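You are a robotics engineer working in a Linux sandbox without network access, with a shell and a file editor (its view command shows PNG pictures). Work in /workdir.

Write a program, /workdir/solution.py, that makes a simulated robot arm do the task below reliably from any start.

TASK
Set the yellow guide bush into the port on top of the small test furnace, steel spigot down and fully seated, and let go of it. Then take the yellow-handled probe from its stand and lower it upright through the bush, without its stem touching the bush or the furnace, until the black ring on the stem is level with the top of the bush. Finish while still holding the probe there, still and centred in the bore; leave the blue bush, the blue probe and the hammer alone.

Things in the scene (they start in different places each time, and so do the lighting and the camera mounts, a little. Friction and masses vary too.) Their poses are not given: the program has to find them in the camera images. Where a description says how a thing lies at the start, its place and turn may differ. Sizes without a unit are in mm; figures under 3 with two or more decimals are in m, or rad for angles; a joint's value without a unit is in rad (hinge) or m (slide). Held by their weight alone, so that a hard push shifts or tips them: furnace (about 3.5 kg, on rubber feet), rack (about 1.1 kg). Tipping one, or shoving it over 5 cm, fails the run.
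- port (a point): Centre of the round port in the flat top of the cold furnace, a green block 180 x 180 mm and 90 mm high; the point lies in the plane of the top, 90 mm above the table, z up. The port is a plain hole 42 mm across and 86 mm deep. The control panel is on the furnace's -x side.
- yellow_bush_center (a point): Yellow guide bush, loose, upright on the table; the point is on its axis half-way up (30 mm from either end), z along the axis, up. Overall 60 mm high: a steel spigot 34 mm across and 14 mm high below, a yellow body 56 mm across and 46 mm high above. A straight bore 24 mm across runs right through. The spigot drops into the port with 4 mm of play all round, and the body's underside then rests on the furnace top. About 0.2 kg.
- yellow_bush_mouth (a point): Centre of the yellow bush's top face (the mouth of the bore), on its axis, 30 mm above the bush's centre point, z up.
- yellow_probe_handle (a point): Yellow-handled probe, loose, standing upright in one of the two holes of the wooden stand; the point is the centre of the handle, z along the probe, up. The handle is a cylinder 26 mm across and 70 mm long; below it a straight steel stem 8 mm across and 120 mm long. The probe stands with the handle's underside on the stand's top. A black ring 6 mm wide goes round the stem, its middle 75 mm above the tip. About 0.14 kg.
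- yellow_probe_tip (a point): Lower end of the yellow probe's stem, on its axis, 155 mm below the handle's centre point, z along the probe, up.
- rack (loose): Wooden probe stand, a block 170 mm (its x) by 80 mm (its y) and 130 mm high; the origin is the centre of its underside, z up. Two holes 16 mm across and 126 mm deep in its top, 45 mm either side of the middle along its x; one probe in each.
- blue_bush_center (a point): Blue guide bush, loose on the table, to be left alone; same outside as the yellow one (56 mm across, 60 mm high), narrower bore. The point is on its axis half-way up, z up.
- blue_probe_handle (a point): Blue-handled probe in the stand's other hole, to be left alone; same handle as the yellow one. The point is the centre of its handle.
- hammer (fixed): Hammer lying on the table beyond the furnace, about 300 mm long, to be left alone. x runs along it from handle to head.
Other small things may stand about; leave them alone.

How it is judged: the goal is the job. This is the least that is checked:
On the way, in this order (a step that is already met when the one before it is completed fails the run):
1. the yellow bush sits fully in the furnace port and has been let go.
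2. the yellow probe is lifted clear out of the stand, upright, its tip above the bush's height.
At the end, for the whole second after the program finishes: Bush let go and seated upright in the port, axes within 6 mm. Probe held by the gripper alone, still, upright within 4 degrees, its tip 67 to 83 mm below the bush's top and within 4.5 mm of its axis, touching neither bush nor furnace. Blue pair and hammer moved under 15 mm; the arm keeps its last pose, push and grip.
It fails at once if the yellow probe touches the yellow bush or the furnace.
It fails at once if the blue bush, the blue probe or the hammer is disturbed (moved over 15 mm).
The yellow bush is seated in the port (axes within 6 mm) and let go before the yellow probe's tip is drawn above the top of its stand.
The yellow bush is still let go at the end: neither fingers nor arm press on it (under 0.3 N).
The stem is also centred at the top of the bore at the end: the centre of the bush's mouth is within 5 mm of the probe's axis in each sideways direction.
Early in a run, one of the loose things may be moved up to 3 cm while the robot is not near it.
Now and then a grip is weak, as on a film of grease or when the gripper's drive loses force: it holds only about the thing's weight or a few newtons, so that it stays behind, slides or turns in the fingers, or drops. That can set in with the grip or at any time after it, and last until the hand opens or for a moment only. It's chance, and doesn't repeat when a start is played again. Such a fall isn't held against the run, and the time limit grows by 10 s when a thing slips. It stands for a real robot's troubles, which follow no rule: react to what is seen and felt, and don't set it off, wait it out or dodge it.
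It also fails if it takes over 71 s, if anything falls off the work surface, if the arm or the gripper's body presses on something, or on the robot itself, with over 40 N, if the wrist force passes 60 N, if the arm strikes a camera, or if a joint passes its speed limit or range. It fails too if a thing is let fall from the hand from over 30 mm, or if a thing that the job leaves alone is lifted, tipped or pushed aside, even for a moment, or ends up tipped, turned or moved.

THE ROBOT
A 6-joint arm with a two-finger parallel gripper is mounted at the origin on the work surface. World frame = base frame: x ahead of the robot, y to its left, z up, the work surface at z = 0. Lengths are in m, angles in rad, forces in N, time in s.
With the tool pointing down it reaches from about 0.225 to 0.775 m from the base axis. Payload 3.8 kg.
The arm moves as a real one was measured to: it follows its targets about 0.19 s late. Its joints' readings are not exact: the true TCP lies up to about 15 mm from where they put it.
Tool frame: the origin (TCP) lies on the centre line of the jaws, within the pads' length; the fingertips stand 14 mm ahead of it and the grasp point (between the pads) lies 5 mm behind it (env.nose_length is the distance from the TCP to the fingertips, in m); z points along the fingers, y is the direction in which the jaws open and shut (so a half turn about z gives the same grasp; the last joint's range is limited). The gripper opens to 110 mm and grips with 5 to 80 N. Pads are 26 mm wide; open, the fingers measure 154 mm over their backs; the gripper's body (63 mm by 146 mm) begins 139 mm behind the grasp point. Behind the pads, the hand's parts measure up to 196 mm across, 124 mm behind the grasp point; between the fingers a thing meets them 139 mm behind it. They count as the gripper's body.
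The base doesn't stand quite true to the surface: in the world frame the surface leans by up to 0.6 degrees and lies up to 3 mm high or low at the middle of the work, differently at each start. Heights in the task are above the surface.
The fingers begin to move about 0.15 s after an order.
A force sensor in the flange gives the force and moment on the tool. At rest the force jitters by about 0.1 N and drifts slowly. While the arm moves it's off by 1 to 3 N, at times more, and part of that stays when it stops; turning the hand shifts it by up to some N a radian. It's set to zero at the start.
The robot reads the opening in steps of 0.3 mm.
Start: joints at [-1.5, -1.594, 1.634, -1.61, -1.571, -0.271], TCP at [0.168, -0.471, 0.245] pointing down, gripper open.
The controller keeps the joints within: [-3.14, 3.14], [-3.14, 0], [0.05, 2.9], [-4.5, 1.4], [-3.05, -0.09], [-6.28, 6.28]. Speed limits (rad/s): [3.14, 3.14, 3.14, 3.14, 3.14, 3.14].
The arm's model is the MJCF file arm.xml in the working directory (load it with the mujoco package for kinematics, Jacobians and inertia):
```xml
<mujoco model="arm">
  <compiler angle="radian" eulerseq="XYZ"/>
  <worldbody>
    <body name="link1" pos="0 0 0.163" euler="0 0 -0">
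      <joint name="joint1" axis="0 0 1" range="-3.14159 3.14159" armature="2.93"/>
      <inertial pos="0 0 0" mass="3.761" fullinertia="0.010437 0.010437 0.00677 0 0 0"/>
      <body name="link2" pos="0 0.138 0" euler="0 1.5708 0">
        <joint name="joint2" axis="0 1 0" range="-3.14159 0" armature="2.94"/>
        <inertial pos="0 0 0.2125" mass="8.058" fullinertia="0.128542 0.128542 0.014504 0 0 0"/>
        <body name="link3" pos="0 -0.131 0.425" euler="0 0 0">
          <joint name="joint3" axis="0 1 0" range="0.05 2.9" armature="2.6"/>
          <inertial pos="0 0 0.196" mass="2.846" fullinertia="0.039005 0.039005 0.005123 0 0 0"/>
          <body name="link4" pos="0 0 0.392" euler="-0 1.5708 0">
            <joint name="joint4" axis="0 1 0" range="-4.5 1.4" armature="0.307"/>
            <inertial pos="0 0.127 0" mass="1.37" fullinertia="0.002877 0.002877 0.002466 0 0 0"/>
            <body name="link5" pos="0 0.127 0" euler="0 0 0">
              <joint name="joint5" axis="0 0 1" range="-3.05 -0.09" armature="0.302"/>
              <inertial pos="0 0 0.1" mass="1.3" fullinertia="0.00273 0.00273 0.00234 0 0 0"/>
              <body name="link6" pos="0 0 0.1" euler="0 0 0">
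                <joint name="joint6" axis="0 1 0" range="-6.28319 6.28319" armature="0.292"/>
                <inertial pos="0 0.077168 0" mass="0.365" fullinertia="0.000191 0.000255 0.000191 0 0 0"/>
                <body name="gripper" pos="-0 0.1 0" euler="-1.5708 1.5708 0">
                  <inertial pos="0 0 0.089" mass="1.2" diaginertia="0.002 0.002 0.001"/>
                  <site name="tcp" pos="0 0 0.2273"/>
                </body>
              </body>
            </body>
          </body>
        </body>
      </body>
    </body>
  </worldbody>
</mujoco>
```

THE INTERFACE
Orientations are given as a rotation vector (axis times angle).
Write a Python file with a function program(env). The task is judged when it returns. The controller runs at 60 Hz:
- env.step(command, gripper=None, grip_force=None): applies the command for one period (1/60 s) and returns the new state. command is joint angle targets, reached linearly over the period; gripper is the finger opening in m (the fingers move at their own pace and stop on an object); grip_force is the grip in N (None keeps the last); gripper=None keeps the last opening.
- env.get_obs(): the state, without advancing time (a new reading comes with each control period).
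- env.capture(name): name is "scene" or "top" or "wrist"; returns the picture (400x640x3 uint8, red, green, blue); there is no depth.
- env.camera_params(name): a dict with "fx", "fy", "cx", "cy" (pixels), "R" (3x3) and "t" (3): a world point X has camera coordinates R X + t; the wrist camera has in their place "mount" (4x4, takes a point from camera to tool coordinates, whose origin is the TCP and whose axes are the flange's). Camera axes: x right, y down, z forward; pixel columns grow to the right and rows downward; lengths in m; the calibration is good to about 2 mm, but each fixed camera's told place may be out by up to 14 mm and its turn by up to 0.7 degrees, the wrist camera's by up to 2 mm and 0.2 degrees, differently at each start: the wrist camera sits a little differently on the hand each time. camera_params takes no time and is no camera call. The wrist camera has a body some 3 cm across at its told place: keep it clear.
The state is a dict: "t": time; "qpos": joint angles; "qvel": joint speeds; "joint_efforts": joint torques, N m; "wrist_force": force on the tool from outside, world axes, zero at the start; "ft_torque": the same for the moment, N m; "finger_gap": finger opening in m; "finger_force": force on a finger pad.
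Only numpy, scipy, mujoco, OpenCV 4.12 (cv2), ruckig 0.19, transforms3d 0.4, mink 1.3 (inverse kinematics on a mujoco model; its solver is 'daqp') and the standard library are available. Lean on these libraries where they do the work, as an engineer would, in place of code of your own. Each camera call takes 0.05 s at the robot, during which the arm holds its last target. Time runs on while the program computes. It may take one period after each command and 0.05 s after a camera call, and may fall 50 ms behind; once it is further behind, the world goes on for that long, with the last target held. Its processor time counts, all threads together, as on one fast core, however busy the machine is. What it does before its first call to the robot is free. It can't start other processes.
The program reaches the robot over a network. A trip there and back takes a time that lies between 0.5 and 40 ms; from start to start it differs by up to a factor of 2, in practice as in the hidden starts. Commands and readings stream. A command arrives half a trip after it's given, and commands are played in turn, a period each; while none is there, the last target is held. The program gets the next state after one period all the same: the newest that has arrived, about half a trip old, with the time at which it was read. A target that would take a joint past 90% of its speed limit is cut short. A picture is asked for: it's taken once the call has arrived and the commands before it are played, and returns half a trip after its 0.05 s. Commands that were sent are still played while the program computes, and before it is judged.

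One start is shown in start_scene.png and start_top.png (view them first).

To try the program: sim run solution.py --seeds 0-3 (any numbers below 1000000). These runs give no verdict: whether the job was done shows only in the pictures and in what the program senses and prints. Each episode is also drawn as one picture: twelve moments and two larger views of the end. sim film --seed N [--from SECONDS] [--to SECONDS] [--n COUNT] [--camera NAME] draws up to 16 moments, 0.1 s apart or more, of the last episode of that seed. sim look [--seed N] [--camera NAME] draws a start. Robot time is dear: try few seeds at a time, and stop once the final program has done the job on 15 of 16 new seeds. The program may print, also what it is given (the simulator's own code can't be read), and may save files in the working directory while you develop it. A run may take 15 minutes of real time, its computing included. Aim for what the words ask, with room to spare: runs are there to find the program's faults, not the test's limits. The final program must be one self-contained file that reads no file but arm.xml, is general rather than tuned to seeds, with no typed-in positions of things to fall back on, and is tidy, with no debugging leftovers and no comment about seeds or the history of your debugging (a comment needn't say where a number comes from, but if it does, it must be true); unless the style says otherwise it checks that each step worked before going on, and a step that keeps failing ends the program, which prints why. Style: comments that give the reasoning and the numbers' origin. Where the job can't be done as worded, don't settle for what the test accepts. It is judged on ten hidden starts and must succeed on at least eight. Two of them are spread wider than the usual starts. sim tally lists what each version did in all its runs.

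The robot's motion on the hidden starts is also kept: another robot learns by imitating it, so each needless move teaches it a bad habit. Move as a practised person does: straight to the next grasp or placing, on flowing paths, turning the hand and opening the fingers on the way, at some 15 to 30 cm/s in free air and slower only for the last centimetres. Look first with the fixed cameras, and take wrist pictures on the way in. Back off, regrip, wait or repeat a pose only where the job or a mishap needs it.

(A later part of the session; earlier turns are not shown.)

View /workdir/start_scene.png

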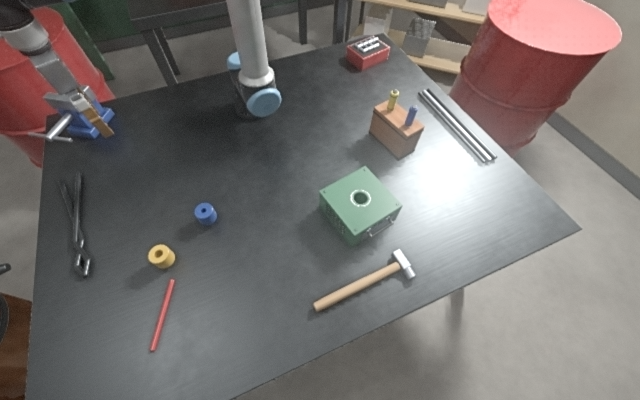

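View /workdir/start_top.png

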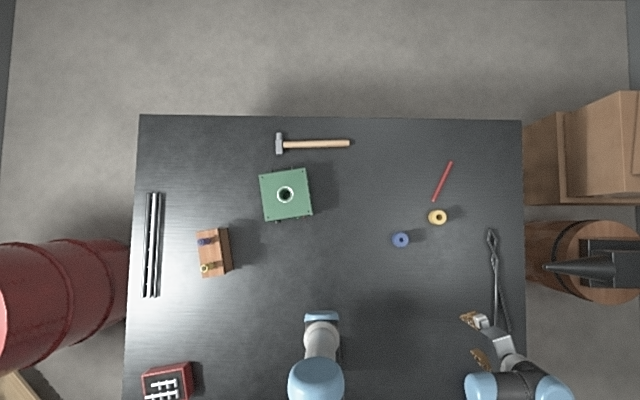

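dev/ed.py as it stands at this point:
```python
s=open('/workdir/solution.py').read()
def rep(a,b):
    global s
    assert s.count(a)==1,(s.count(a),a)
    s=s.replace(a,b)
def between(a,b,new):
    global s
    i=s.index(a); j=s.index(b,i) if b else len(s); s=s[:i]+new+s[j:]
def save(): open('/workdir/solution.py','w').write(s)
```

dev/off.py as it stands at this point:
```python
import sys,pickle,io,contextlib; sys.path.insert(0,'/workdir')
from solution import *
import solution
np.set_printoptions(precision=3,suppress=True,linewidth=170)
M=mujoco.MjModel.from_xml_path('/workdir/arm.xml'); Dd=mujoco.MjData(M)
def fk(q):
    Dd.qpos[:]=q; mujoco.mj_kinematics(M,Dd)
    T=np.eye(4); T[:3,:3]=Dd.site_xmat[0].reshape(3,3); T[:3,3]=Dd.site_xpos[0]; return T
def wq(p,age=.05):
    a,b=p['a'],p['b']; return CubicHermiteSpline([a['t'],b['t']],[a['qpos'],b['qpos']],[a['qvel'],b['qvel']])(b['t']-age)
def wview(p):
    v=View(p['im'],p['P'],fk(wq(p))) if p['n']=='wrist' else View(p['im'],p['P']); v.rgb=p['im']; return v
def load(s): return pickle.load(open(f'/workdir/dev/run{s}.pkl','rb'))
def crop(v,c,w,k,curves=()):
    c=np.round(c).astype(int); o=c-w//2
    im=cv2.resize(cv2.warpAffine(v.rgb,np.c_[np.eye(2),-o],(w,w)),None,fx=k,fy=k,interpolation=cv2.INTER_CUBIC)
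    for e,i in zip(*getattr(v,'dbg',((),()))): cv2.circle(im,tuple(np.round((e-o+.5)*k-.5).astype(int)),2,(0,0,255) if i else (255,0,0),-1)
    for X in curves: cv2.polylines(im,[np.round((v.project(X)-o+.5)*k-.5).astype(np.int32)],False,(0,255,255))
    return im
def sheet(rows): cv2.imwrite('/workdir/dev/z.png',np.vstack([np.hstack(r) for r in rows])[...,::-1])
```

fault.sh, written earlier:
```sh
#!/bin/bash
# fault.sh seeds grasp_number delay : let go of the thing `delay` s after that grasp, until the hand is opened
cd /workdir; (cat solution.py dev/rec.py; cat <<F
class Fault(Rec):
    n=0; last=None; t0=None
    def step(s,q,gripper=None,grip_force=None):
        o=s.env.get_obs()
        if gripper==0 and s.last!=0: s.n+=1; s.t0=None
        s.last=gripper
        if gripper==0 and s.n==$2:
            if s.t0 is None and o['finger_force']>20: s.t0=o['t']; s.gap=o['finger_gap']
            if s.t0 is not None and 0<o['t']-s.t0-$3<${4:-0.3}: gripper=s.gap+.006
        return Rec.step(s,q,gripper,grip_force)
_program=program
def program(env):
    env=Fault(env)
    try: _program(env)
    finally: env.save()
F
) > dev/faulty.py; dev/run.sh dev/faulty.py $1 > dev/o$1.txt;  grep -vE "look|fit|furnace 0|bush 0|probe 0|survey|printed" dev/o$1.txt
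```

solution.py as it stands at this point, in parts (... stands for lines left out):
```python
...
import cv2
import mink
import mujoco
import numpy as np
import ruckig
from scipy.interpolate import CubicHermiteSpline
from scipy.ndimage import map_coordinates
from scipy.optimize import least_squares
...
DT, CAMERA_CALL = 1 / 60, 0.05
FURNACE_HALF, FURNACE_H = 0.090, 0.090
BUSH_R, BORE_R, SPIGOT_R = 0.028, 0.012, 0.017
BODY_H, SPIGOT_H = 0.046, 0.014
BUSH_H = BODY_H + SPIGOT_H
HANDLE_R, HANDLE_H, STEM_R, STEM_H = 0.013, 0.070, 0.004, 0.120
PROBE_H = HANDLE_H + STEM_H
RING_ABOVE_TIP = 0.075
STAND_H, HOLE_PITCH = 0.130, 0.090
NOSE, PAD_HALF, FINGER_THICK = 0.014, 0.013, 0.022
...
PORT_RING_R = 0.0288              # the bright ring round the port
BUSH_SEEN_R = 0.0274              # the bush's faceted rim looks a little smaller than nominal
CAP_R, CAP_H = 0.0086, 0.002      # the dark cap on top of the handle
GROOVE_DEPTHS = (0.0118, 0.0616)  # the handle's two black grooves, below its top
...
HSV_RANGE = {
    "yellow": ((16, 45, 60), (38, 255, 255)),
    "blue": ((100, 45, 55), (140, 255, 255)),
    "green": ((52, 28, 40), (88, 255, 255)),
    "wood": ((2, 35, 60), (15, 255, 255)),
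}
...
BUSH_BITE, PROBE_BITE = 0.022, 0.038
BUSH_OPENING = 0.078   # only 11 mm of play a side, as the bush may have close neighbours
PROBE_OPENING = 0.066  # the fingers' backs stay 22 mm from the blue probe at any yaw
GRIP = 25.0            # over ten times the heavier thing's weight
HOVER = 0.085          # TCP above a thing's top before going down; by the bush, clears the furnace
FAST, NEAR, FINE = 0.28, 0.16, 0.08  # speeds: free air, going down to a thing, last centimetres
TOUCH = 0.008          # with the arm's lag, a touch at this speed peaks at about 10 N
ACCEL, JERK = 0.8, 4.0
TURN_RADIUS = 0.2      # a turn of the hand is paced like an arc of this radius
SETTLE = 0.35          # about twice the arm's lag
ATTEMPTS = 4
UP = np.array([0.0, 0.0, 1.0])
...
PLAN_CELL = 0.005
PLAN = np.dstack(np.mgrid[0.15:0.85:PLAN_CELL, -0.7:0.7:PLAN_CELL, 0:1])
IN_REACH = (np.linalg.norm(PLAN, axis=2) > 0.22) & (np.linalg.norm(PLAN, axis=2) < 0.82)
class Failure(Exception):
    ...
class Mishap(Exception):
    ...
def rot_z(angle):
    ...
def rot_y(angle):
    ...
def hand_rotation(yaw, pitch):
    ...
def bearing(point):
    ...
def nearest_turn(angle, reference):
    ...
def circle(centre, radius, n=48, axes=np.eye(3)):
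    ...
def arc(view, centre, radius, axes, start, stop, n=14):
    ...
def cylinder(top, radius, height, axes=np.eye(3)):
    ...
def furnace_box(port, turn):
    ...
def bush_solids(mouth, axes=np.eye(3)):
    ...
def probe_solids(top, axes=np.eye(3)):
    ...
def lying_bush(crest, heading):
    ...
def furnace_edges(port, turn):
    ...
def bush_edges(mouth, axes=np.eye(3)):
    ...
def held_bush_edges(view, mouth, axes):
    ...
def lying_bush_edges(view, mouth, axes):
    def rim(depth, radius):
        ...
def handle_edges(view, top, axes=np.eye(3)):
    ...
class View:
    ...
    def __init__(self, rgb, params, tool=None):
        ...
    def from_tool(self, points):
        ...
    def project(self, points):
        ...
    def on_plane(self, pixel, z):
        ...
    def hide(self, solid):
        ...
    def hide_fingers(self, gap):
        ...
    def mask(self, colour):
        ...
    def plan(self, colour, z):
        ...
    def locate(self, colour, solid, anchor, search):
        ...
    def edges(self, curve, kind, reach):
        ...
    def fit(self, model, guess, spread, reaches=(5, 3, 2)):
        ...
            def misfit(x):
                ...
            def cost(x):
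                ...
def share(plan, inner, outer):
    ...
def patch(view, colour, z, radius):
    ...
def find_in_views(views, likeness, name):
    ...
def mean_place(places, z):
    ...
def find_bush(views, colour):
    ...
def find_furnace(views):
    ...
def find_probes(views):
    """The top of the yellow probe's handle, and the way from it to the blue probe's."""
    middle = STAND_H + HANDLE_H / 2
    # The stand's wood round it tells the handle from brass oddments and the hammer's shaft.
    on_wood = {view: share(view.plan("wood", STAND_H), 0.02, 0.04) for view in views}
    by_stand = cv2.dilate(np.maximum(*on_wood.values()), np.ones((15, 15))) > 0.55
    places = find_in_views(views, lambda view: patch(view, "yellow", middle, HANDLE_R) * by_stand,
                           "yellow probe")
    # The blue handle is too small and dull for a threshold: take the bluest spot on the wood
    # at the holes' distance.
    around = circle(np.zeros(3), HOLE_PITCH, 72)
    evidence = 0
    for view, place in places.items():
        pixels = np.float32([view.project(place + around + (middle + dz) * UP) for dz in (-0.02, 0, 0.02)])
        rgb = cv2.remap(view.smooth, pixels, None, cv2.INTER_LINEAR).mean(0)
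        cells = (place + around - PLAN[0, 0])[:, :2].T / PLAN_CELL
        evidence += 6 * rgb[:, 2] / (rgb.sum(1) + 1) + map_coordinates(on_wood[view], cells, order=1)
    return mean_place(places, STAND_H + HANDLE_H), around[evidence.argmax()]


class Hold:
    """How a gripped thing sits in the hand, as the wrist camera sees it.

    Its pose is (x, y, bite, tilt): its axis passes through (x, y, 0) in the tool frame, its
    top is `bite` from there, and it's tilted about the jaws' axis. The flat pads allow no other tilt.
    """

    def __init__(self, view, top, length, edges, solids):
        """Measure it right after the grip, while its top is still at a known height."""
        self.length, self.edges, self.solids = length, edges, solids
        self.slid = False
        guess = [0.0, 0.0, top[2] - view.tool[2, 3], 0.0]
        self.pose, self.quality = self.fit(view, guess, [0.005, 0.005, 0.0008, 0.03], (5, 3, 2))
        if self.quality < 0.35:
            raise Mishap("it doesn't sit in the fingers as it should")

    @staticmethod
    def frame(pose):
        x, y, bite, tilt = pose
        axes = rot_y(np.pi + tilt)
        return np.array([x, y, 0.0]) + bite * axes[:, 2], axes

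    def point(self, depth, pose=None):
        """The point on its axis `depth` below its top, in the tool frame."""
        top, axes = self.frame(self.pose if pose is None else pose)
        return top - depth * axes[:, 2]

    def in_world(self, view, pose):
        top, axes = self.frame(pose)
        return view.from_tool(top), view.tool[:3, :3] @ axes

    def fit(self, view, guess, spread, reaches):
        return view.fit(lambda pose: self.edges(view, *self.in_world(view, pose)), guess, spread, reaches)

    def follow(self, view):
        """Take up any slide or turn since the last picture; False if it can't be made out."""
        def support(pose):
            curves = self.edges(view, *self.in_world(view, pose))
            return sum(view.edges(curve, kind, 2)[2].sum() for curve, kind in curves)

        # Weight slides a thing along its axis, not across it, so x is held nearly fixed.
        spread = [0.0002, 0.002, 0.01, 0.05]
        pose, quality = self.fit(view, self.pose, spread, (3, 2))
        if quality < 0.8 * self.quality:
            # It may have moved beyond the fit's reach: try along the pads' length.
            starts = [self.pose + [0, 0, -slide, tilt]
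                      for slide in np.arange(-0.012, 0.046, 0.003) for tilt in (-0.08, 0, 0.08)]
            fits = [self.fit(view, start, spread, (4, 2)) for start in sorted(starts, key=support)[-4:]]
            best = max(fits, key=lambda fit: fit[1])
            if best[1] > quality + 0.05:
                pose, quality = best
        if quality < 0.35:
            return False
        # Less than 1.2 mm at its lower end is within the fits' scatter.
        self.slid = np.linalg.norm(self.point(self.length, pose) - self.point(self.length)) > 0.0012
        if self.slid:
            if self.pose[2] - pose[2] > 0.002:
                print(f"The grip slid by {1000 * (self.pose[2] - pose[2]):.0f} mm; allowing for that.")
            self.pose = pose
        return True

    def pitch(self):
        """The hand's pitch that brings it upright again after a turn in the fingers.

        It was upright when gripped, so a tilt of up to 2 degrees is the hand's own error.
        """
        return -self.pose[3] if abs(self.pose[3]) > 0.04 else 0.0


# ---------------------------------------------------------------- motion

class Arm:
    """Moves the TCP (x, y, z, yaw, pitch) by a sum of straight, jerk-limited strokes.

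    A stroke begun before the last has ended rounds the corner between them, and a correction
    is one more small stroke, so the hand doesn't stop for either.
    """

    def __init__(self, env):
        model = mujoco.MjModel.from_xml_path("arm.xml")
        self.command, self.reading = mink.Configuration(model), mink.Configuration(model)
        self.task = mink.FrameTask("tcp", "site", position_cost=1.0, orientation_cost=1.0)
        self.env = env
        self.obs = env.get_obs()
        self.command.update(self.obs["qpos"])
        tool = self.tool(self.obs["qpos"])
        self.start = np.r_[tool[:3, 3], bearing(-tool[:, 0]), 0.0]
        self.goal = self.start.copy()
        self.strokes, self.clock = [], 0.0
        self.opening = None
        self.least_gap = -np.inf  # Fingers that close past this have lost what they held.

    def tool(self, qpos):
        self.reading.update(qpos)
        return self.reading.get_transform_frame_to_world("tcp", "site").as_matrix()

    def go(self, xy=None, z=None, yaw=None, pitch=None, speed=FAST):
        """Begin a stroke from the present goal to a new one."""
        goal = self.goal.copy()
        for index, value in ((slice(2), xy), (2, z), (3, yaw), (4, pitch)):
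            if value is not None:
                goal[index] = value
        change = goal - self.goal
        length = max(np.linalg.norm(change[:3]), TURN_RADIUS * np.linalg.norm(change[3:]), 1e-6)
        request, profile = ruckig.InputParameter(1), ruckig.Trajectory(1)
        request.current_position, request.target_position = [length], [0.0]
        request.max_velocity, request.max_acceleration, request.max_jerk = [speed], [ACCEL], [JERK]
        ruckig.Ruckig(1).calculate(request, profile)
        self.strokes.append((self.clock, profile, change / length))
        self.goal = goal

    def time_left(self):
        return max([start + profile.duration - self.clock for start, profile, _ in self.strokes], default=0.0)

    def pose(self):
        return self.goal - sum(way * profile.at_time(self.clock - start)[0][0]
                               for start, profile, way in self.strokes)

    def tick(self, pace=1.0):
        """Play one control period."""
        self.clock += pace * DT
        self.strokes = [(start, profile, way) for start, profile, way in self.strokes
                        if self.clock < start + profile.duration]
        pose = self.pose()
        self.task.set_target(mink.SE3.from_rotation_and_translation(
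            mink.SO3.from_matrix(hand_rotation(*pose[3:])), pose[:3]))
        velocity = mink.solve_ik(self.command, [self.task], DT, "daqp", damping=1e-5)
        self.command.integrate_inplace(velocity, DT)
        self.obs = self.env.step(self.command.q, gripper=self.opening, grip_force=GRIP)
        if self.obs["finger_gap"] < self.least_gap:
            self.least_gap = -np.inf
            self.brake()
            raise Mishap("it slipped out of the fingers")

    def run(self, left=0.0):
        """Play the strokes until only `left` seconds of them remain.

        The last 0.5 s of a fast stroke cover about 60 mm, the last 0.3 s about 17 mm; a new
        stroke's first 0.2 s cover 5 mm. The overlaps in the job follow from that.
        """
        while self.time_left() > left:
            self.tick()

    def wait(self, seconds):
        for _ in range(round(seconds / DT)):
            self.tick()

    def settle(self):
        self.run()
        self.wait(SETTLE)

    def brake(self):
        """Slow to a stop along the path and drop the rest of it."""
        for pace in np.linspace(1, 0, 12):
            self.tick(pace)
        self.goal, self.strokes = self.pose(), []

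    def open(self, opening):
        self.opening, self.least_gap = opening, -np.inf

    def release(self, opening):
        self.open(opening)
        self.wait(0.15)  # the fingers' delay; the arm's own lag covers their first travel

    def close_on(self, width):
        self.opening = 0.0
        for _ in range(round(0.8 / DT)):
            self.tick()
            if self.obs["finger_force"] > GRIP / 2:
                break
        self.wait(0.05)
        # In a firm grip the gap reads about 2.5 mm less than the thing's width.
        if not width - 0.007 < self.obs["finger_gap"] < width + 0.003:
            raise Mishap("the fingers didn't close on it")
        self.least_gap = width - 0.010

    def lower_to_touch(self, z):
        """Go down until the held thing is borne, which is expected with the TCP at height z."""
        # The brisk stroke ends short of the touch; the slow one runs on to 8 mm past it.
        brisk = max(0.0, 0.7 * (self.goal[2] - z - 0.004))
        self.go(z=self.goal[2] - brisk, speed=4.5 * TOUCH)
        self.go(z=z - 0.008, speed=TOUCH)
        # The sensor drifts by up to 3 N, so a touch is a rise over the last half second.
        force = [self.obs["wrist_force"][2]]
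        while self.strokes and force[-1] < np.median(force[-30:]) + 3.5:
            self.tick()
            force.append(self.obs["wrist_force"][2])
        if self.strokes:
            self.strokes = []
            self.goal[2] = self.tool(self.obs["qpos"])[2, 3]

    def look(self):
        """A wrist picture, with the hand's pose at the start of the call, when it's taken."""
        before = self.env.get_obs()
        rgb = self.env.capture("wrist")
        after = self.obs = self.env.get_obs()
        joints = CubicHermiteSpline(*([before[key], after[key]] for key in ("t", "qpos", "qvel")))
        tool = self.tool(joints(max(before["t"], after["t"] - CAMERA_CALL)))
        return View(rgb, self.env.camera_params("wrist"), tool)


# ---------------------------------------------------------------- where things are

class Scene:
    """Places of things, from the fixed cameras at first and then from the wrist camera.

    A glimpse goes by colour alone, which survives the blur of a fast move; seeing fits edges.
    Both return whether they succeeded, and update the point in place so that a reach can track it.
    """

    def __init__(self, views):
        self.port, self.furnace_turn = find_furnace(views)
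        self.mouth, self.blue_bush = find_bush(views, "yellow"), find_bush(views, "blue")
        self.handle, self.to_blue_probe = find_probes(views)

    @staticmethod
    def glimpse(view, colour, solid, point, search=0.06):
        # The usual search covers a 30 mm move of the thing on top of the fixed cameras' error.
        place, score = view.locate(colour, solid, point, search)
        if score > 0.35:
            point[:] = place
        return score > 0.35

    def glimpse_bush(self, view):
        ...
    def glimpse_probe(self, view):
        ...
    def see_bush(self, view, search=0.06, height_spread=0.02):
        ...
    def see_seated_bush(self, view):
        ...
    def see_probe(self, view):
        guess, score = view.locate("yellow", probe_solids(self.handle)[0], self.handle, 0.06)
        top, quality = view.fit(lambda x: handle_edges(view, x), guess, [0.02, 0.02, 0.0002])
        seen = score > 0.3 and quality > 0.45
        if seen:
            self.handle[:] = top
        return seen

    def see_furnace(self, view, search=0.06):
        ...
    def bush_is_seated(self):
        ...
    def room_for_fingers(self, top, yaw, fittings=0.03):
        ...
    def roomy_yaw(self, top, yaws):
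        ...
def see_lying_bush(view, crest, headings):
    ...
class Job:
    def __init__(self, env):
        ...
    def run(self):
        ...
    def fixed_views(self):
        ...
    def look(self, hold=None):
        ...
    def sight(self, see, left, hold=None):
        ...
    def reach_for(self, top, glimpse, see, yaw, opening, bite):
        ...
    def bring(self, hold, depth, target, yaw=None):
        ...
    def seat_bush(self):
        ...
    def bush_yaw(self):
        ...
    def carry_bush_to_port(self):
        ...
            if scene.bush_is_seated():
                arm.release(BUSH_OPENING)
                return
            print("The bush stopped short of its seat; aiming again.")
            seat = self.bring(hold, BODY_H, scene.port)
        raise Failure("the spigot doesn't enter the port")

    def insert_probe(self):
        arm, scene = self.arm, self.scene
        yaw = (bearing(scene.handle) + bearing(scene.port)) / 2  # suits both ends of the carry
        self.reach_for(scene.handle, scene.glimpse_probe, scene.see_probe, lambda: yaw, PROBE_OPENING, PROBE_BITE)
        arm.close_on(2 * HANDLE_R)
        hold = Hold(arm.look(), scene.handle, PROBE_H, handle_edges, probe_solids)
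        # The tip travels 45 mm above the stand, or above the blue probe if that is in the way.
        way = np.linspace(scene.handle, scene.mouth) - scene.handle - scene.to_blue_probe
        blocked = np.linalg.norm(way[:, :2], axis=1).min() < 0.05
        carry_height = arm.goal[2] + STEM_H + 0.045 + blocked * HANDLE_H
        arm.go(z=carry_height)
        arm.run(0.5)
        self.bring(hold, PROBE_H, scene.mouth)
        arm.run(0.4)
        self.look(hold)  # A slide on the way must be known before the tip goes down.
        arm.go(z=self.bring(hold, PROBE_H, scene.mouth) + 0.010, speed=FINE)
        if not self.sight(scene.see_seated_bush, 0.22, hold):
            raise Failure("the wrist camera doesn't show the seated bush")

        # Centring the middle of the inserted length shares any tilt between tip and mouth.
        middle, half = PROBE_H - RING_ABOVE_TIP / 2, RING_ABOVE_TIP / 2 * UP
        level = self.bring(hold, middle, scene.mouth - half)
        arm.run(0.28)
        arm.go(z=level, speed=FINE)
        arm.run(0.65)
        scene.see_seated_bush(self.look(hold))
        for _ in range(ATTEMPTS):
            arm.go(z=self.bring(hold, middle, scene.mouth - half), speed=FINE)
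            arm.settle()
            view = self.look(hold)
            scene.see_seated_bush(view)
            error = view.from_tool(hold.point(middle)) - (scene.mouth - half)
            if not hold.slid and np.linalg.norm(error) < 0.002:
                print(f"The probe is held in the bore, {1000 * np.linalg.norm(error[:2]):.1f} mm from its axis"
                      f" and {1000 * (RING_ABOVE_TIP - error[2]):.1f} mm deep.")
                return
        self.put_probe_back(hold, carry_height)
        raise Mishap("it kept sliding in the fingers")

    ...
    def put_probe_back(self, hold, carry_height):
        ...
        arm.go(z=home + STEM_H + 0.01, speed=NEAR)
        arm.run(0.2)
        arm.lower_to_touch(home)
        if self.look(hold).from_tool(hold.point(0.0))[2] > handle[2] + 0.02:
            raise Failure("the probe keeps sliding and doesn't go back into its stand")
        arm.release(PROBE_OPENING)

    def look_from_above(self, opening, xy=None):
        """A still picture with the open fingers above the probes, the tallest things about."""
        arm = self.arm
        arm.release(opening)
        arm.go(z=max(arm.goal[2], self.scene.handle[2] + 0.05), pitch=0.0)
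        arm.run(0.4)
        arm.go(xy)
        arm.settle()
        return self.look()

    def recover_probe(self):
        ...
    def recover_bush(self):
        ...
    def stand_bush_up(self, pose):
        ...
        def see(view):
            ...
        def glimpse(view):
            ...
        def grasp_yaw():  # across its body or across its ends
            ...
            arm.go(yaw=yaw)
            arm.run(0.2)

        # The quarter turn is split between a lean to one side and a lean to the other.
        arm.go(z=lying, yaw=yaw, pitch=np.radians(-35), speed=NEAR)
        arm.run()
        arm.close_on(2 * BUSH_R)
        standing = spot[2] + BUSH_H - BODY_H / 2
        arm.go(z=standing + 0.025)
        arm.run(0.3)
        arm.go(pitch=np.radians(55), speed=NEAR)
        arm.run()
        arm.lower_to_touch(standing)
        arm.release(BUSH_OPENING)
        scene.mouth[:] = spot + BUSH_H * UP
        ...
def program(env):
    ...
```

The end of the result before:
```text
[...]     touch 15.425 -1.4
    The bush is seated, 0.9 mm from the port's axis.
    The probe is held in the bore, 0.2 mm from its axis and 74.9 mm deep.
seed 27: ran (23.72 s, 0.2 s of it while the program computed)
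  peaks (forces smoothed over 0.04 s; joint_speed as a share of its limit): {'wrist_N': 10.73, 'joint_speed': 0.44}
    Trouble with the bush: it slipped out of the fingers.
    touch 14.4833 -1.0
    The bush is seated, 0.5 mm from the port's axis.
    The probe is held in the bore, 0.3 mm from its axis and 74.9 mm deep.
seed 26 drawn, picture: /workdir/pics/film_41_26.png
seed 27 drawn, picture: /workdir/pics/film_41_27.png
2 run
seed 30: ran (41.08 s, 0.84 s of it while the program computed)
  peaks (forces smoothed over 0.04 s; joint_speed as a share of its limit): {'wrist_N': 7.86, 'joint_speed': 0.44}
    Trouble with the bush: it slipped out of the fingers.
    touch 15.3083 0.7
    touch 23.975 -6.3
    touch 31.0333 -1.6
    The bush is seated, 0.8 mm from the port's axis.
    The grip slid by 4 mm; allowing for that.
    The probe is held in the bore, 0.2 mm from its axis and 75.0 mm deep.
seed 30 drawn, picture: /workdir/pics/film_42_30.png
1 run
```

```bash
cd /workdir; sim film --seed 30 --from 9 --to 28 --n 16 | tee /tmp/f; cp $(grep -o '/workdir.*png' /tmp/f | tail -1) dev/z.png; grep -E "look" dev/o30.txt | xargs -d'\n'; tail -22 dev/o30.txt; grep -B14 -A8 "slid" dev/o26-27.txt; dev/fault.sh 31-33 1 1.5
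```

View /workdir/dev/z.png

```text
picture: /workdir/pics/part_0_30.png
     look t=1.32 [ 312.2 -404.3  184.4]      look t=1.91 [ 407.5 -358.8  127.9]      look t=3.15 [ 411.9 -361.    40.8]      look t=7.12 [573.9  55.6 249.8]      look t=8.62 [572.1 -40.  254.1]      look t=10.00 [570.3 -42.5 218.1]      look t=10.59 [566.1 -46.6 129.5]      look t=13.56 [532.5  59.7 179.1]      look t=25.79 [530.4  68.1 234.3]      look t=26.33 [529.7  69.1 219.5]      look t=27.64 [528.6  70.6 128.6]      look t=28.82 [550.7  96.1 176.2]      look t=29.45 [568.6 114.4 158.4]      look t=31.10 [569.2 113.6 115.5]      look t=31.89 [569.5 113.5 156.3]      look t=33.22 [526.9 335.3 280.4]      look t=33.81 [500.6 449.7 269.3]      look t=35.31 [499.1 457.4 165.8]      look t=37.44 [551.6 191.6 330.5]      look t=37.88 [564.9 120.2 323.6]      look t=38.64 [568.2 112.8 275.4]      look t=39.70 [568.  113.3 220.7]
       fit [569.1 114.1 139.6] 0.93
    The bush is seated, 0.8 mm from the port's axis.
     look t=33.22 [526.9 335.3 280.4]
     look t=33.81 [500.6 449.7 269.3]
       fit [499.1 457.4 203.5] 0.46
     look t=35.31 [499.1 457.4 165.8]
       fit [  0.1  -0.2  37.6 -21.6] 0.86
     look t=37.44 [551.6 191.6 330.5]
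       fit [  0.1  -0.1  33.9 -21.3] 0.84
    The grip slid by 4 mm; allowing for that.
     look t=37.88 [564.9 120.2 323.6]
       fit [  0.1  -0.1  34.  -21.2] 0.73
       fit [570.4 113.7 139.5] 0.81
     look t=38.64 [568.2 112.8 275.4]
       fit [  0.1  -0.1  33.9 -21. ] 0.75
       fit [570.3 114.2 139.5] 0.86
     look t=39.70 [568.  113.3 220.7]
       fit [  0.1  -0.1  33.9 -21.7] 0.79
       fit [570.  114.3 139.5] 0.87
    The probe is held in the bore, 0.2 mm from its axis and 75.0 mm deep.
seed 30 drawn, picture: /workdir/pics/film_42_30.png
1 run
       fit [  0.4   0.8 -11.5  98.1] 0.15
       fit [  0.4   1.6  11.9 -22.9] 0.17
    Trouble with the bush: it slipped out of the fingers.
     look t=7.01 [454.1  -8.3 249.8]
       fit [456.6   4.6  94.6 190.6] 1.00
     look t=8.53 [ 469.9 -115.   254.6]
       fit [ 469.3 -115.1   63.3] 0.99
     look t=9.66 [ 469.7 -115.3  189.9]
     look t=10.25 [ 471.  -114.1  131.2]
       fit [ 471.7 -113.4   61.8] 0.97
     look t=11.54 [ 471.7 -113.5   40.2]
       fit [ -0.1   0.4  22.  -11.1] 0.81
     look t=13.30 [460.4 -34.9 177.4]
       fit [-0.1  0.5 19.7 -0.7] 0.69
    The grip slid by 2 mm; allowing for that.
       fit [455.8   5.8  93.7 208.3] 0.78
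     look t=13.93 [455.7   4.4 160.2]
       fit [-0.2  0.5 19.7 -2.6] 0.72
       fit [456.9   4.6  93.4 193. ] 0.98
    touch 15.425 -1.4
     look t=15.48 [456.7   4.1 118.4]
       fit [-0.2  0.5 19.8 -3.6] 0.73
     look t=16.28 [457.1   4.  160.9]
seed 31: ran (38.88 s, 1.08 s of it while the program computed)
  peaks (forces smoothed over 0.04 s; joint_speed as a share of its limit): {'wrist_N': 5.91, 'joint_speed': 0.44}
    Trouble with the bush: it slipped out of the fingers.
    touch 15.4833 -0.1
    touch 21.6667 -2.7
    touch 28.7083 -1.2
    The bush is seated, 0.6 mm from the port's axis.
    The probe is held in the bore, 0.3 mm from its axis and 75.0 mm deep.
seed 32: ran (39.39 s, 1.18 s of it while the program computed)
  peaks (forces smoothed over 0.04 s; joint_speed as a share of its limit): {'wrist_N': 17.51, 'joint_speed': 0.44}
    The grip slid by 19 mm; allowing for that.
    Trouble with the bush: it slipped out of the fingers.
    touch 13.5583 1.8
    touch 22.3083 -8.0
    touch 29.3583 -1.8
    The bush is seated, 0.7 mm from the port's axis.
    The probe is held in the bore, 0.1 mm from its axis and 75.0 mm deep.
seed 33: ran (40.68 s, 1.07 s of it while the program computed)
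  peaks (forces smoothed over 0.04 s; joint_speed as a share of its limit): {'wrist_N': 7.53, 'joint_speed': 0.44}
    Trouble with the bush: it slipped out of the fingers.
    touch 14.85 0.9
    touch 23.6 -8.0
    touch 30.775 -2.9
    The bush is seated, 0.7 mm from the port's axis.
    The probe is held in the bore, 0.1 mm from its axis and 75.0 mm deep.
seed 31 drawn, picture: /workdir/pics/film_45_31.png
seed 32 drawn, picture: /workdir/pics/film_45_32.png
seed 33 drawn, picture: /workdir/pics/film_45_33.png
3 run
```

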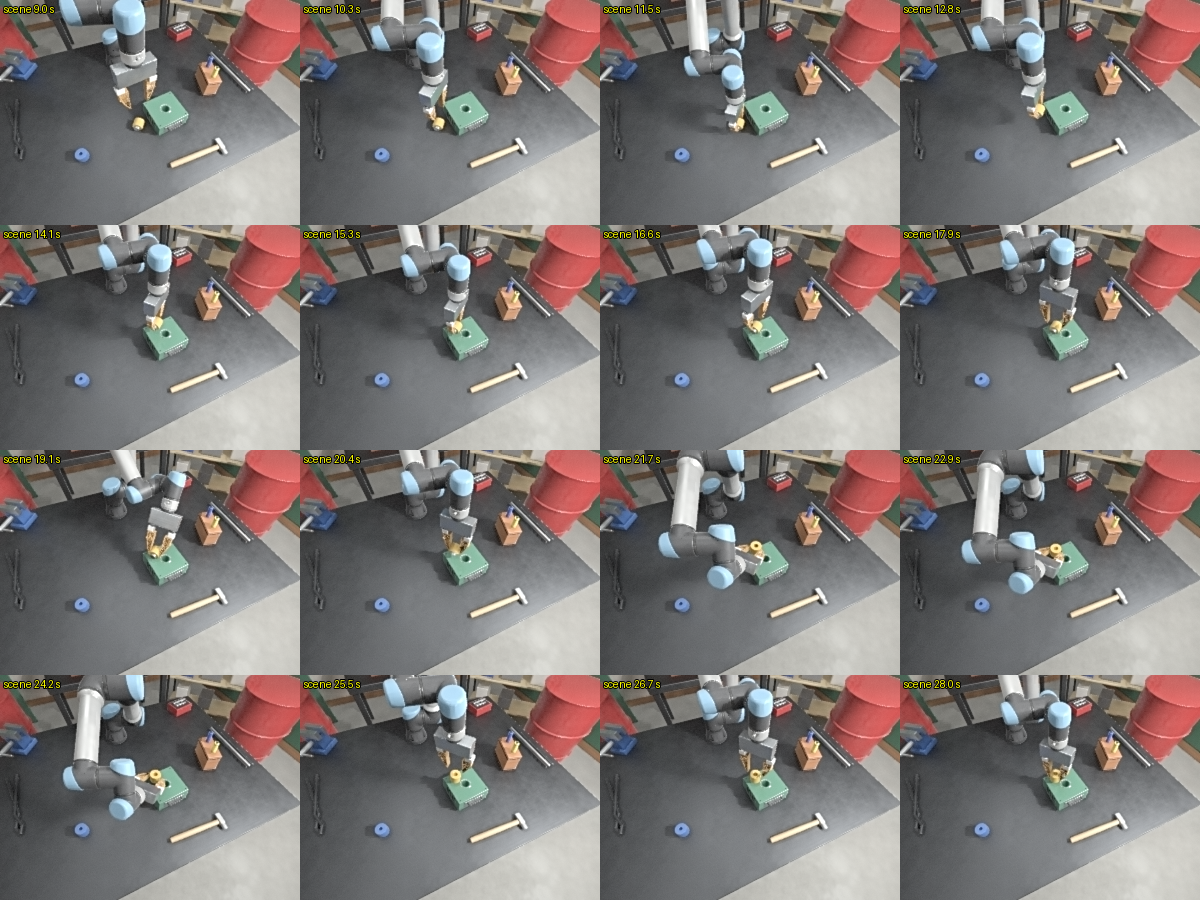

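```bash
cd /workdir/dev; python - <<'E'
from ed import *
rep('''        standing = spot[2] + BUSH_H - BODY_H / 2
''','''        # Leaning like this, the hand was measured to touch down some 5 mm lower than its geometry says.
        standing = spot[2] + BUSH_H - BODY_H / 2 - 0.005
''')
rep('standing + 0.025','standing + 0.03')
rep('point, search=0.06)','point, search=0.07)')
between('    def close_on','    def lower_to_touch','''    def close_on(self, width):
        """Grip a thing of this width, and grip it again if the pads feel too little force."""
        opening = self.opening
        for _ in range(ATTEMPTS):
            self.opening = 0.0
            deadline = self.clock + 0.7  # twice what closing takes
            while self.clock < deadline and self.obs["finger_force"] < GRIP / 2:
                self.tick()
            self.wait(0.05)
            # In a firm grip the gap reads about 2.5 mm less than the thing's width.
            if not width - 0.007 < self.obs["finger_gap"] < width + 0.003:
                raise Mishap("the fingers didn't close on it")
            if self.obs["finger_force"] > GRIP / 3:
                self.least_gap = width - 0.010
                return
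            print("The grip feels weak; gripping again.")
            self.release(opening)
            self.wait(0.15)
        raise Failure("the gripper doesn't build up its force")

''')
between('    def insert_probe','        self.bring(hold, PROBE_H, scene.mouth)\n        arm.run(0.4)','''    def draw_probe(self, carry_height):
        """Grip the probe and start to draw it from its hole; returns the hold once that proves firm."""
        arm, scene = self.arm, self.scene
        yaw = (bearing(scene.handle) + bearing(scene.port)) / 2  # suits both ends of the carry
        self.reach_for(scene.handle, scene.glimpse_probe, scene.see_probe, lambda: yaw,
                       PROBE_OPENING, PROBE_BITE)
        for _ in range(ATTEMPTS):
            arm.close_on(2 * HANDLE_R)
            hold = Hold(arm.look(), scene.handle, PROBE_H, handle_edges, probe_solids)
            bite = hold.pose[2]
            arm.go(z=carry_height)
            arm.wait(0.55)  # The stem is still in the hole, the last place where a drop is harmless.
            self.look(hold)
            if hold.pose[2] > bite - 0.002:
                return hold
            arm.brake()
            self.set_probe_down(hold)
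            arm.go(z=scene.handle[2] - PROBE_BITE, speed=FINE)
            arm.settle()
        raise Failure("the probe keeps sliding in the fingers")

    def insert_probe(self):
        arm, scene = self.arm, self.scene
        # The tip travels 45 mm above the stand, or above the blue probe if that is in the way.
        way = np.linspace(scene.handle, scene.mouth) - scene.handle - scene.to_blue_probe
        blocked = np.linalg.norm(way[:, :2], axis=1).min() < 0.05
        carry_height = scene.handle[2] - PROBE_BITE + STEM_H + 0.045 + blocked * HANDLE_H
        hold = self.draw_probe(carry_height)
        arm.run(0.5)
''')
between('        self.put_probe_back(hold','    def look_from_above','''
        # It won't stay still, and only in its stand can it be gripped afresh.
        arm.go(z=carry_height + PROBE_BITE - hold.pose[2])
        arm.run(0.4)
        self.bring(hold, PROBE_H, scene.handle)
        arm.run()
        self.look(hold)
        self.set_probe_down(hold)
        raise Mishap("it kept sliding in the fingers")

    # ------------------------------------------------------------ after a mishap

    def set_probe_down(self, hold):
        """Lower the probe into the hole it came from, which it's in or over, and let go."""
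        arm, handle = self.arm, self.scene.handle
        home = self.bring(hold, PROBE_H, handle - PROBE_H * UP)
        if arm.goal[2] < home + STEM_H:  # With the stem in the hole, nothing can be struck early.
            arm.go(z=min(arm.goal[2], home + 0.025), speed=NEAR)
        arm.run(0.2)
        arm.lower_to_touch(home)
        if self.look(hold).from_tool(hold.point(0.0))[2] > handle[2] + 0.02:
            raise Failure("the sliding probe doesn't go back into its stand")
        arm.release(PROBE_OPENING)

''')
rep('''        top, quality = view.fit(lambda x: handle_edges(view, x), guess, [0.02, 0.02, 0.0002])
        seen = score > 0.3 and quality > 0.45
        if seen:
            self.handle[:] = top''','''        # The arm's error makes it look tilted by about a degree, which shows in the lower groove.
        x, quality = view.fit(lambda x: handle_edges(view, x[:3], cv2.Rodrigues(np.r_[x[3:], 0.0])[0]),
                              np.r_[guess, 0.0, 0.0], [0.02, 0.02, 0.0002, 0.015, 0.015])
        seen = score > 0.3 and quality > 0.4
        if seen:
            self.handle[:] = x[:3]''')
save()
E
cd ..; cat > dev/t11.py <<'E'
from off import *
ims=[]
for s in [s for s in range(10,34)]:
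    P=load(s)['pics']; I=[i for i,p in enumerate(P) if abs(p['b']['finger_gap']-.0235)<.001 and P[i-1]['b']['finger_gap']>.05]
    if not I: continue
    i=I[0]; T=wview(P[i]).tool; v=wview(P[i-1]); v.hide_fingers(.066); h=T[:3,3]+.0377*UP
    g,sc=v.locate('yellow',probe_solids(h)[0],h+[.007,-.005,0],.06)
    x,q=v.fit(lambda x: handle_edges(v, x[:3], cv2.Rodrigues(np.r_[x[3:], 0.0])[0]),np.r_[g,0,0],[.02,.02,.0002,.015,.015])
    print(s,'%.2f %.2f'%(sc,q),((g-h)*1e3).round(1),((x-np.r_[h,0,0])*1e3).round(1))
im=np.full((900,1800,3),255,np.uint8)
for k,s in enumerate((20,23,25)):
    L=load(s)['log']; t=np.array([o['t'] for *_,o in L]); X=np.array([fk(o['qpos'])[:3,3] for *_,o in L]); sp=np.array([np.linalg.norm(fk(o['qpos']+o['qvel']*.01)[:3,3]-x)*100 for (*_,o),x in zip(L,X)])
    y0=290+300*k
    for g in(0,.15,.3): cv2.line(im,(0,int(y0-g*800)),(1800,int(y0-g*800)),(200,200,200))
    for y,c in((sp,(255,0,0)),(X[:,2],(0,0,255))): cv2.polylines(im,[np.c_[t*100,y0-y*800].astype(np.int32)],False,c,2)
sheet([[im]])
E
python dev/t11.py; dev/fault.sh 34 2 0.3 0.04
```

View /workdir/dev/z.png

```text
10 0.79 0.27 [ 7. -5.  0.] [ 2.2 -4.8  0.   3.2  1.7]
11 0.62 0.00 [ 8.5 -4.2  0. ] [ 8.5 -4.2  0.   0.   0. ]
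12 0.70 0.23 [ 7.7 -4.1  0. ] [ 7.7 -2.5  0.  -3.3  2.5]
13 0.77 0.00 [ 6.8 -4.2  0. ] [ 6.8 -4.2  0.   0.   0. ]
14 0.79 0.00 [ 6.7 -4.2  0. ] [ 6.7 -4.2  0.   0.   0. ]
15 0.74 0.00 [ 7.7 -4.1  0. ] [ 7.7 -4.1  0.   0.   0. ]
16 0.75 0.21 [ 7.6 -4.   0. ] [ 8.6 -0.9  0.  -0.6 -1.1]
17 0.71 0.18 [ 6.8 -4.2  0. ] [ 2.8 -3.8  0.   1.9  1. ]
18 0.72 0.00 [ 6.9 -4.2  0. ] [ 6.9 -4.2  0.   0.   0. ]
19 0.73 0.00 [ 6.6 -4.3  0. ] [ 6.6 -4.3  0.   0.   0. ]
20 0.82 0.00 [ 7. -5.  0.] [ 7. -5.  0.  0.  0.]
21 0.78 0.18 [ 7. -5.  0.] [ 5.5 -4.7 -0.  -2.6  5.1]
22 0.72 0.20 [ 7. -5.  0.] [ 5.  -5.2 -0.  -1.6  1.5]
23 0.67 0.00 [ 7.5 -3.9  0. ] [ 7.5 -3.9  0.   0.   0. ]
24 0.72 0.18 [ 6.9 -4.2  0. ] [ 4.5 -4.6 -0.   0.7  5.3]
25 0.77 0.00 [ 6.9 -4.2  0. ] [ 6.9 -4.2  0.   0.   0. ]
26 0.70 0.00 [ 7.6 -4.   0. ] [ 7.6 -4.   0.   0.   0. ]
27 0.75 0.30 [ 6.7 -4.2  0. ] [ 2.7 -3.6  0.   2.1 -2.1]
28 0.74 0.27 [ 6.7 -4.2  0. ] [ 2.2 -3.4  0.   2.3 -3.8]
29 0.81 0.23 [ 7. -5.  0.] [ 2.5 -5.3 -0.   4.3  7.1]
30 0.77 0.00 [ 7.8 -4.6  0. ] [ 7.8 -4.6  0.   0.   0. ]
31 0.76 0.00 [ 7. -5.  0.] [ 7. -5.  0.  0.  0.]
32 0.76 0.18 [ 7. -5.  0.] [ 3.9 -4.4 -0.   3.3  3.4]
33 0.77 0.30 [ 6.7 -4.2  0. ] [ 2.  -3.8  0.   3.5  0.4]
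seed 34: ran (26.18 s, 0.23 s of it while the program computed)
  peaks (forces smoothed over 0.04 s; joint_speed as a share of its limit): {'wrist_N': 10.6, 'joint_speed': 0.2}
    touch 7.9833 -0.8
    The bush is seated, 0.5 mm from the port's axis.
    The grip slid by 13 mm; allowing for that.
    touch 15.4 -3.1
    Trouble with the probe: it doesn't sit in the fingers as it should.
    The probe is held in the bore, 0.2 mm from its axis and 74.9 mm deep.
seed 34 drawn, picture: /workdir/pics/film_46_34.png
1 run
```

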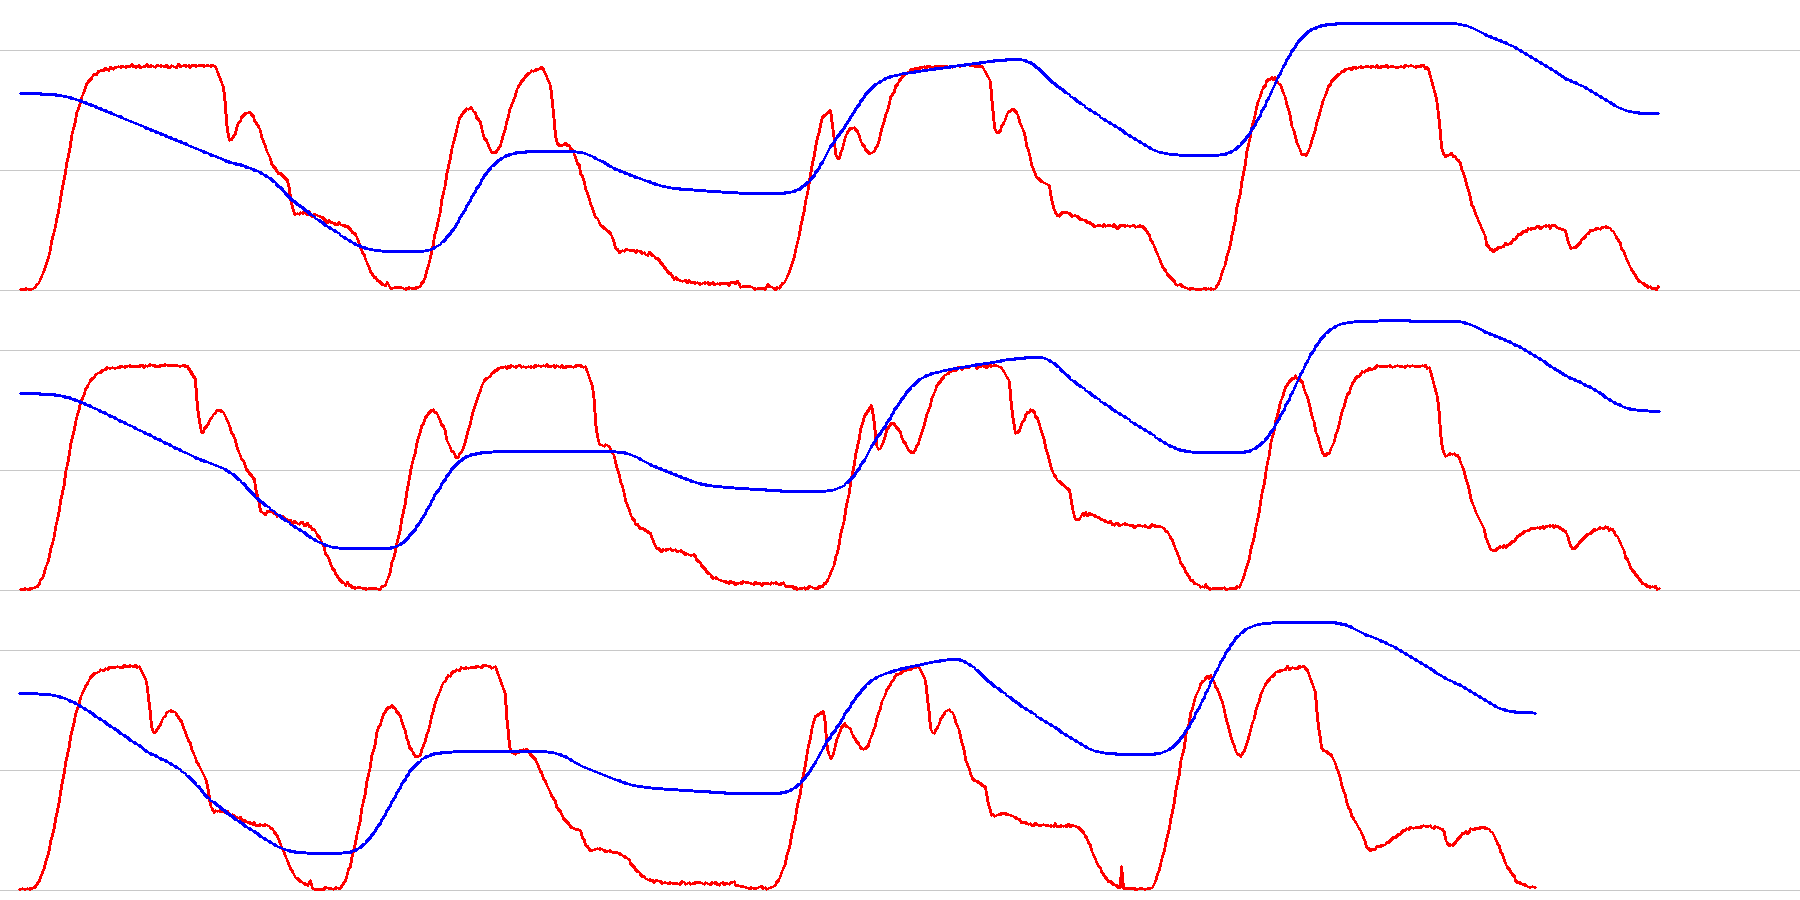

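```bash
cd /workdir; sed -i 's/probe_solids(h)\[0\]/probe_solids(h+[.007,-.005,0])[0]/' dev/t11.py; python dev/t11.py; sed -n '/is seated/,$p' dev/o34.txt; cat > dev/t12.py <<'E'
from off import *
P=load(34)['pics']; sheet([[crop(wview(p),np.array([288,245]),130,3) for p in P if 11.5<p['b']['t']<17.5]])
E
python dev/t12.py
```

View /workdir/dev/z.png

```text
10 0.76 0.75 [-0.2  0.1  0. ] [-0.1 -0.  -0.   1.4 -9.7]
11 0.59 0.73 [1.3 0.1 0. ] [-0.1 -0.  -0.  -4.1 -8.5]
12 0.68 0.66 [ 1.9 -0.1  0. ] [-0.1  0.1 -0.  -6.3 -5.2]
13 0.72 0.71 [1.1 0.  0. ] [-0.1  0.2 -0.  -2.4 -6.2]
14 0.76 0.82 [ 1.  -0.1  0. ] [ -0.1   0.   -0.   -4.  -14. ]
15 0.69 0.79 [0.1 0.5 0. ] [-0.1  0.1 -0.   1.3 -8.7]
16 0.73 0.77 [0.6 0.3 0. ] [-0.1  0.1 -0.  -3.2 -7.4]
17 0.68 0.79 [ 1. -0.  0.] [ -0.1  -0.   -0.    4.8 -12.8]
18 0.68 0.77 [ 1.  -0.2  0. ] [ -0.1   0.1  -0.   -6.3 -13.4]
19 0.72 0.88 [0.6 0.7 0. ] [ -0.2  -0.   -0.    3.  -15.6]
20 0.80 0.66 [ 0.7 -0.6  0. ] [-0.1  0.  -0.  -0.5 -9.4]
21 0.78 0.75 [-0.4 -0.2  0. ] [-0.1 -0.1 -0.  -0.1 -6.5]
22 0.73 0.84 [ 0.1 -0.4  0. ] [-0.1 -0.1 -0.  -0.5 -6.4]
23 0.63 0.75 [0.2 0.1 0. ] [ -0.1  -0.1  -0.    2.1 -11.4]
24 0.67 0.71 [1.1 0.8 0. ] [ -0.1   0.1  -0.    0.1 -11. ]
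25 0.78 0.77 [0.4 0.  0. ] [-0.1  0.  -0.  -0.2 -5.2]
26 0.66 0.66 [1. 1. 0.] [-0.3  0.5 -0.  -1.3 -7.1]
27 0.71 0.82 [0.4 0.3 0. ] [ -0.1  -0.   -0.    3.8 -11.3]
28 0.74 0.82 [-0.3  0.1  0. ] [  0.1  -0.4  -0.    3.6 -16.5]
29 0.76 0.55 [ 0.6 -0.6  0. ] [ -0.2  -0.1  -0.   -4.  -10. ]
30 0.74 0.54 [ 1.1 -0.6  0. ] [-0.1 -0.  -0.  -1.2 -3.5]
31 0.74 0.71 [ 0.3 -0.   0. ] [ -0.1  -0.1  -0.   -3.5 -14.8]
32 0.72 0.75 [0.7 0.3 0. ] [ -0.1   0.   -0.   -0.4 -14.1]
33 0.74 0.86 [0.4 0.4 0. ] [-0.1 -0.  -0.   0.8 -8.8]
    The bush is seated, 0.5 mm from the port's axis.
     look t=9.84 [472.8 134.1 277.5]
     look t=10.44 [477.9 243.9 268.2]
       fit [479.6 250.3 203.6   1.7  -9.1] 0.86
     look t=11.96 [479.6 250.3 165.8]
       fit [  0.    0.5  37.5 -14.4] 0.75
     look t=12.57 [479.7 250.3 201. ]
       fit [ -0.    0.5  30.  -42.4] 0.36
       fit [  0.1   0.7  27.1 -15.6] 0.71
       fit [  0.    0.8  24.1 -83.6] 0.75
       fit [  0.    0.6  27.2 -13.8] 0.71
       fit [  0.1   0.6  27.2 -13.8] 0.71
    The grip slid by 13 mm; allowing for that.
    touch 15.4 -3.1
     look t=15.47 [480.2 249.6 176.3]
       fit [  0.1   0.6  26.7 -66.8] 0.79
     look t=16.85 [479.8 249.5 165.6]
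       fit [ -0.5  -0.9  38.1 -22.8] 0.34
    Trouble with the probe: it doesn't sit in the fingers as it should.
     look t=18.31 [479.6 250.3 253.4]
       fit [479.  249.6 203.6  -0.  -14.6] 0.84
     look t=18.53 [479.6 250.3 253.7]
     look t=19.12 [479.4 249.7 265.8]
       fit [479.2 249.2 203.5   3.2  -8.5] 0.84
     look t=20.63 [479.2 249.2 165.8]
       fit [ -0.3   0.6  37.5 -12.5] 0.70
     look t=21.24 [479.3 249.2 199.3]
       fit [ -0.2   0.6  37.4 -13.2] 0.71
     look t=22.47 [471.2  78.6 330.6]
       fit [ -0.2   0.5  37.2 -14.9] 0.77
     look t=22.97 [466.4   1.  319.9]
       fit [ -0.2   0.6  37.2 -14.5] 0.79
       fit [467.5  -3.3 139.6] 0.95
     look t=23.73 [466.   -4.3 271.1]
       fit [ -0.2   0.6  37.2 -14.5] 0.80
       fit [467.5  -3.  139.6] 0.90
     look t=24.80 [465.9  -4.  217.1]
       fit [ -0.2   0.6  37.3 -14.7] 0.79
       fit [467.5  -2.8 139.6] 0.86
    The probe is held in the bore, 0.2 mm from its axis and 74.9 mm deep.
seed 34 drawn, picture: /workdir/pics/film_46_34.png
1 run
```

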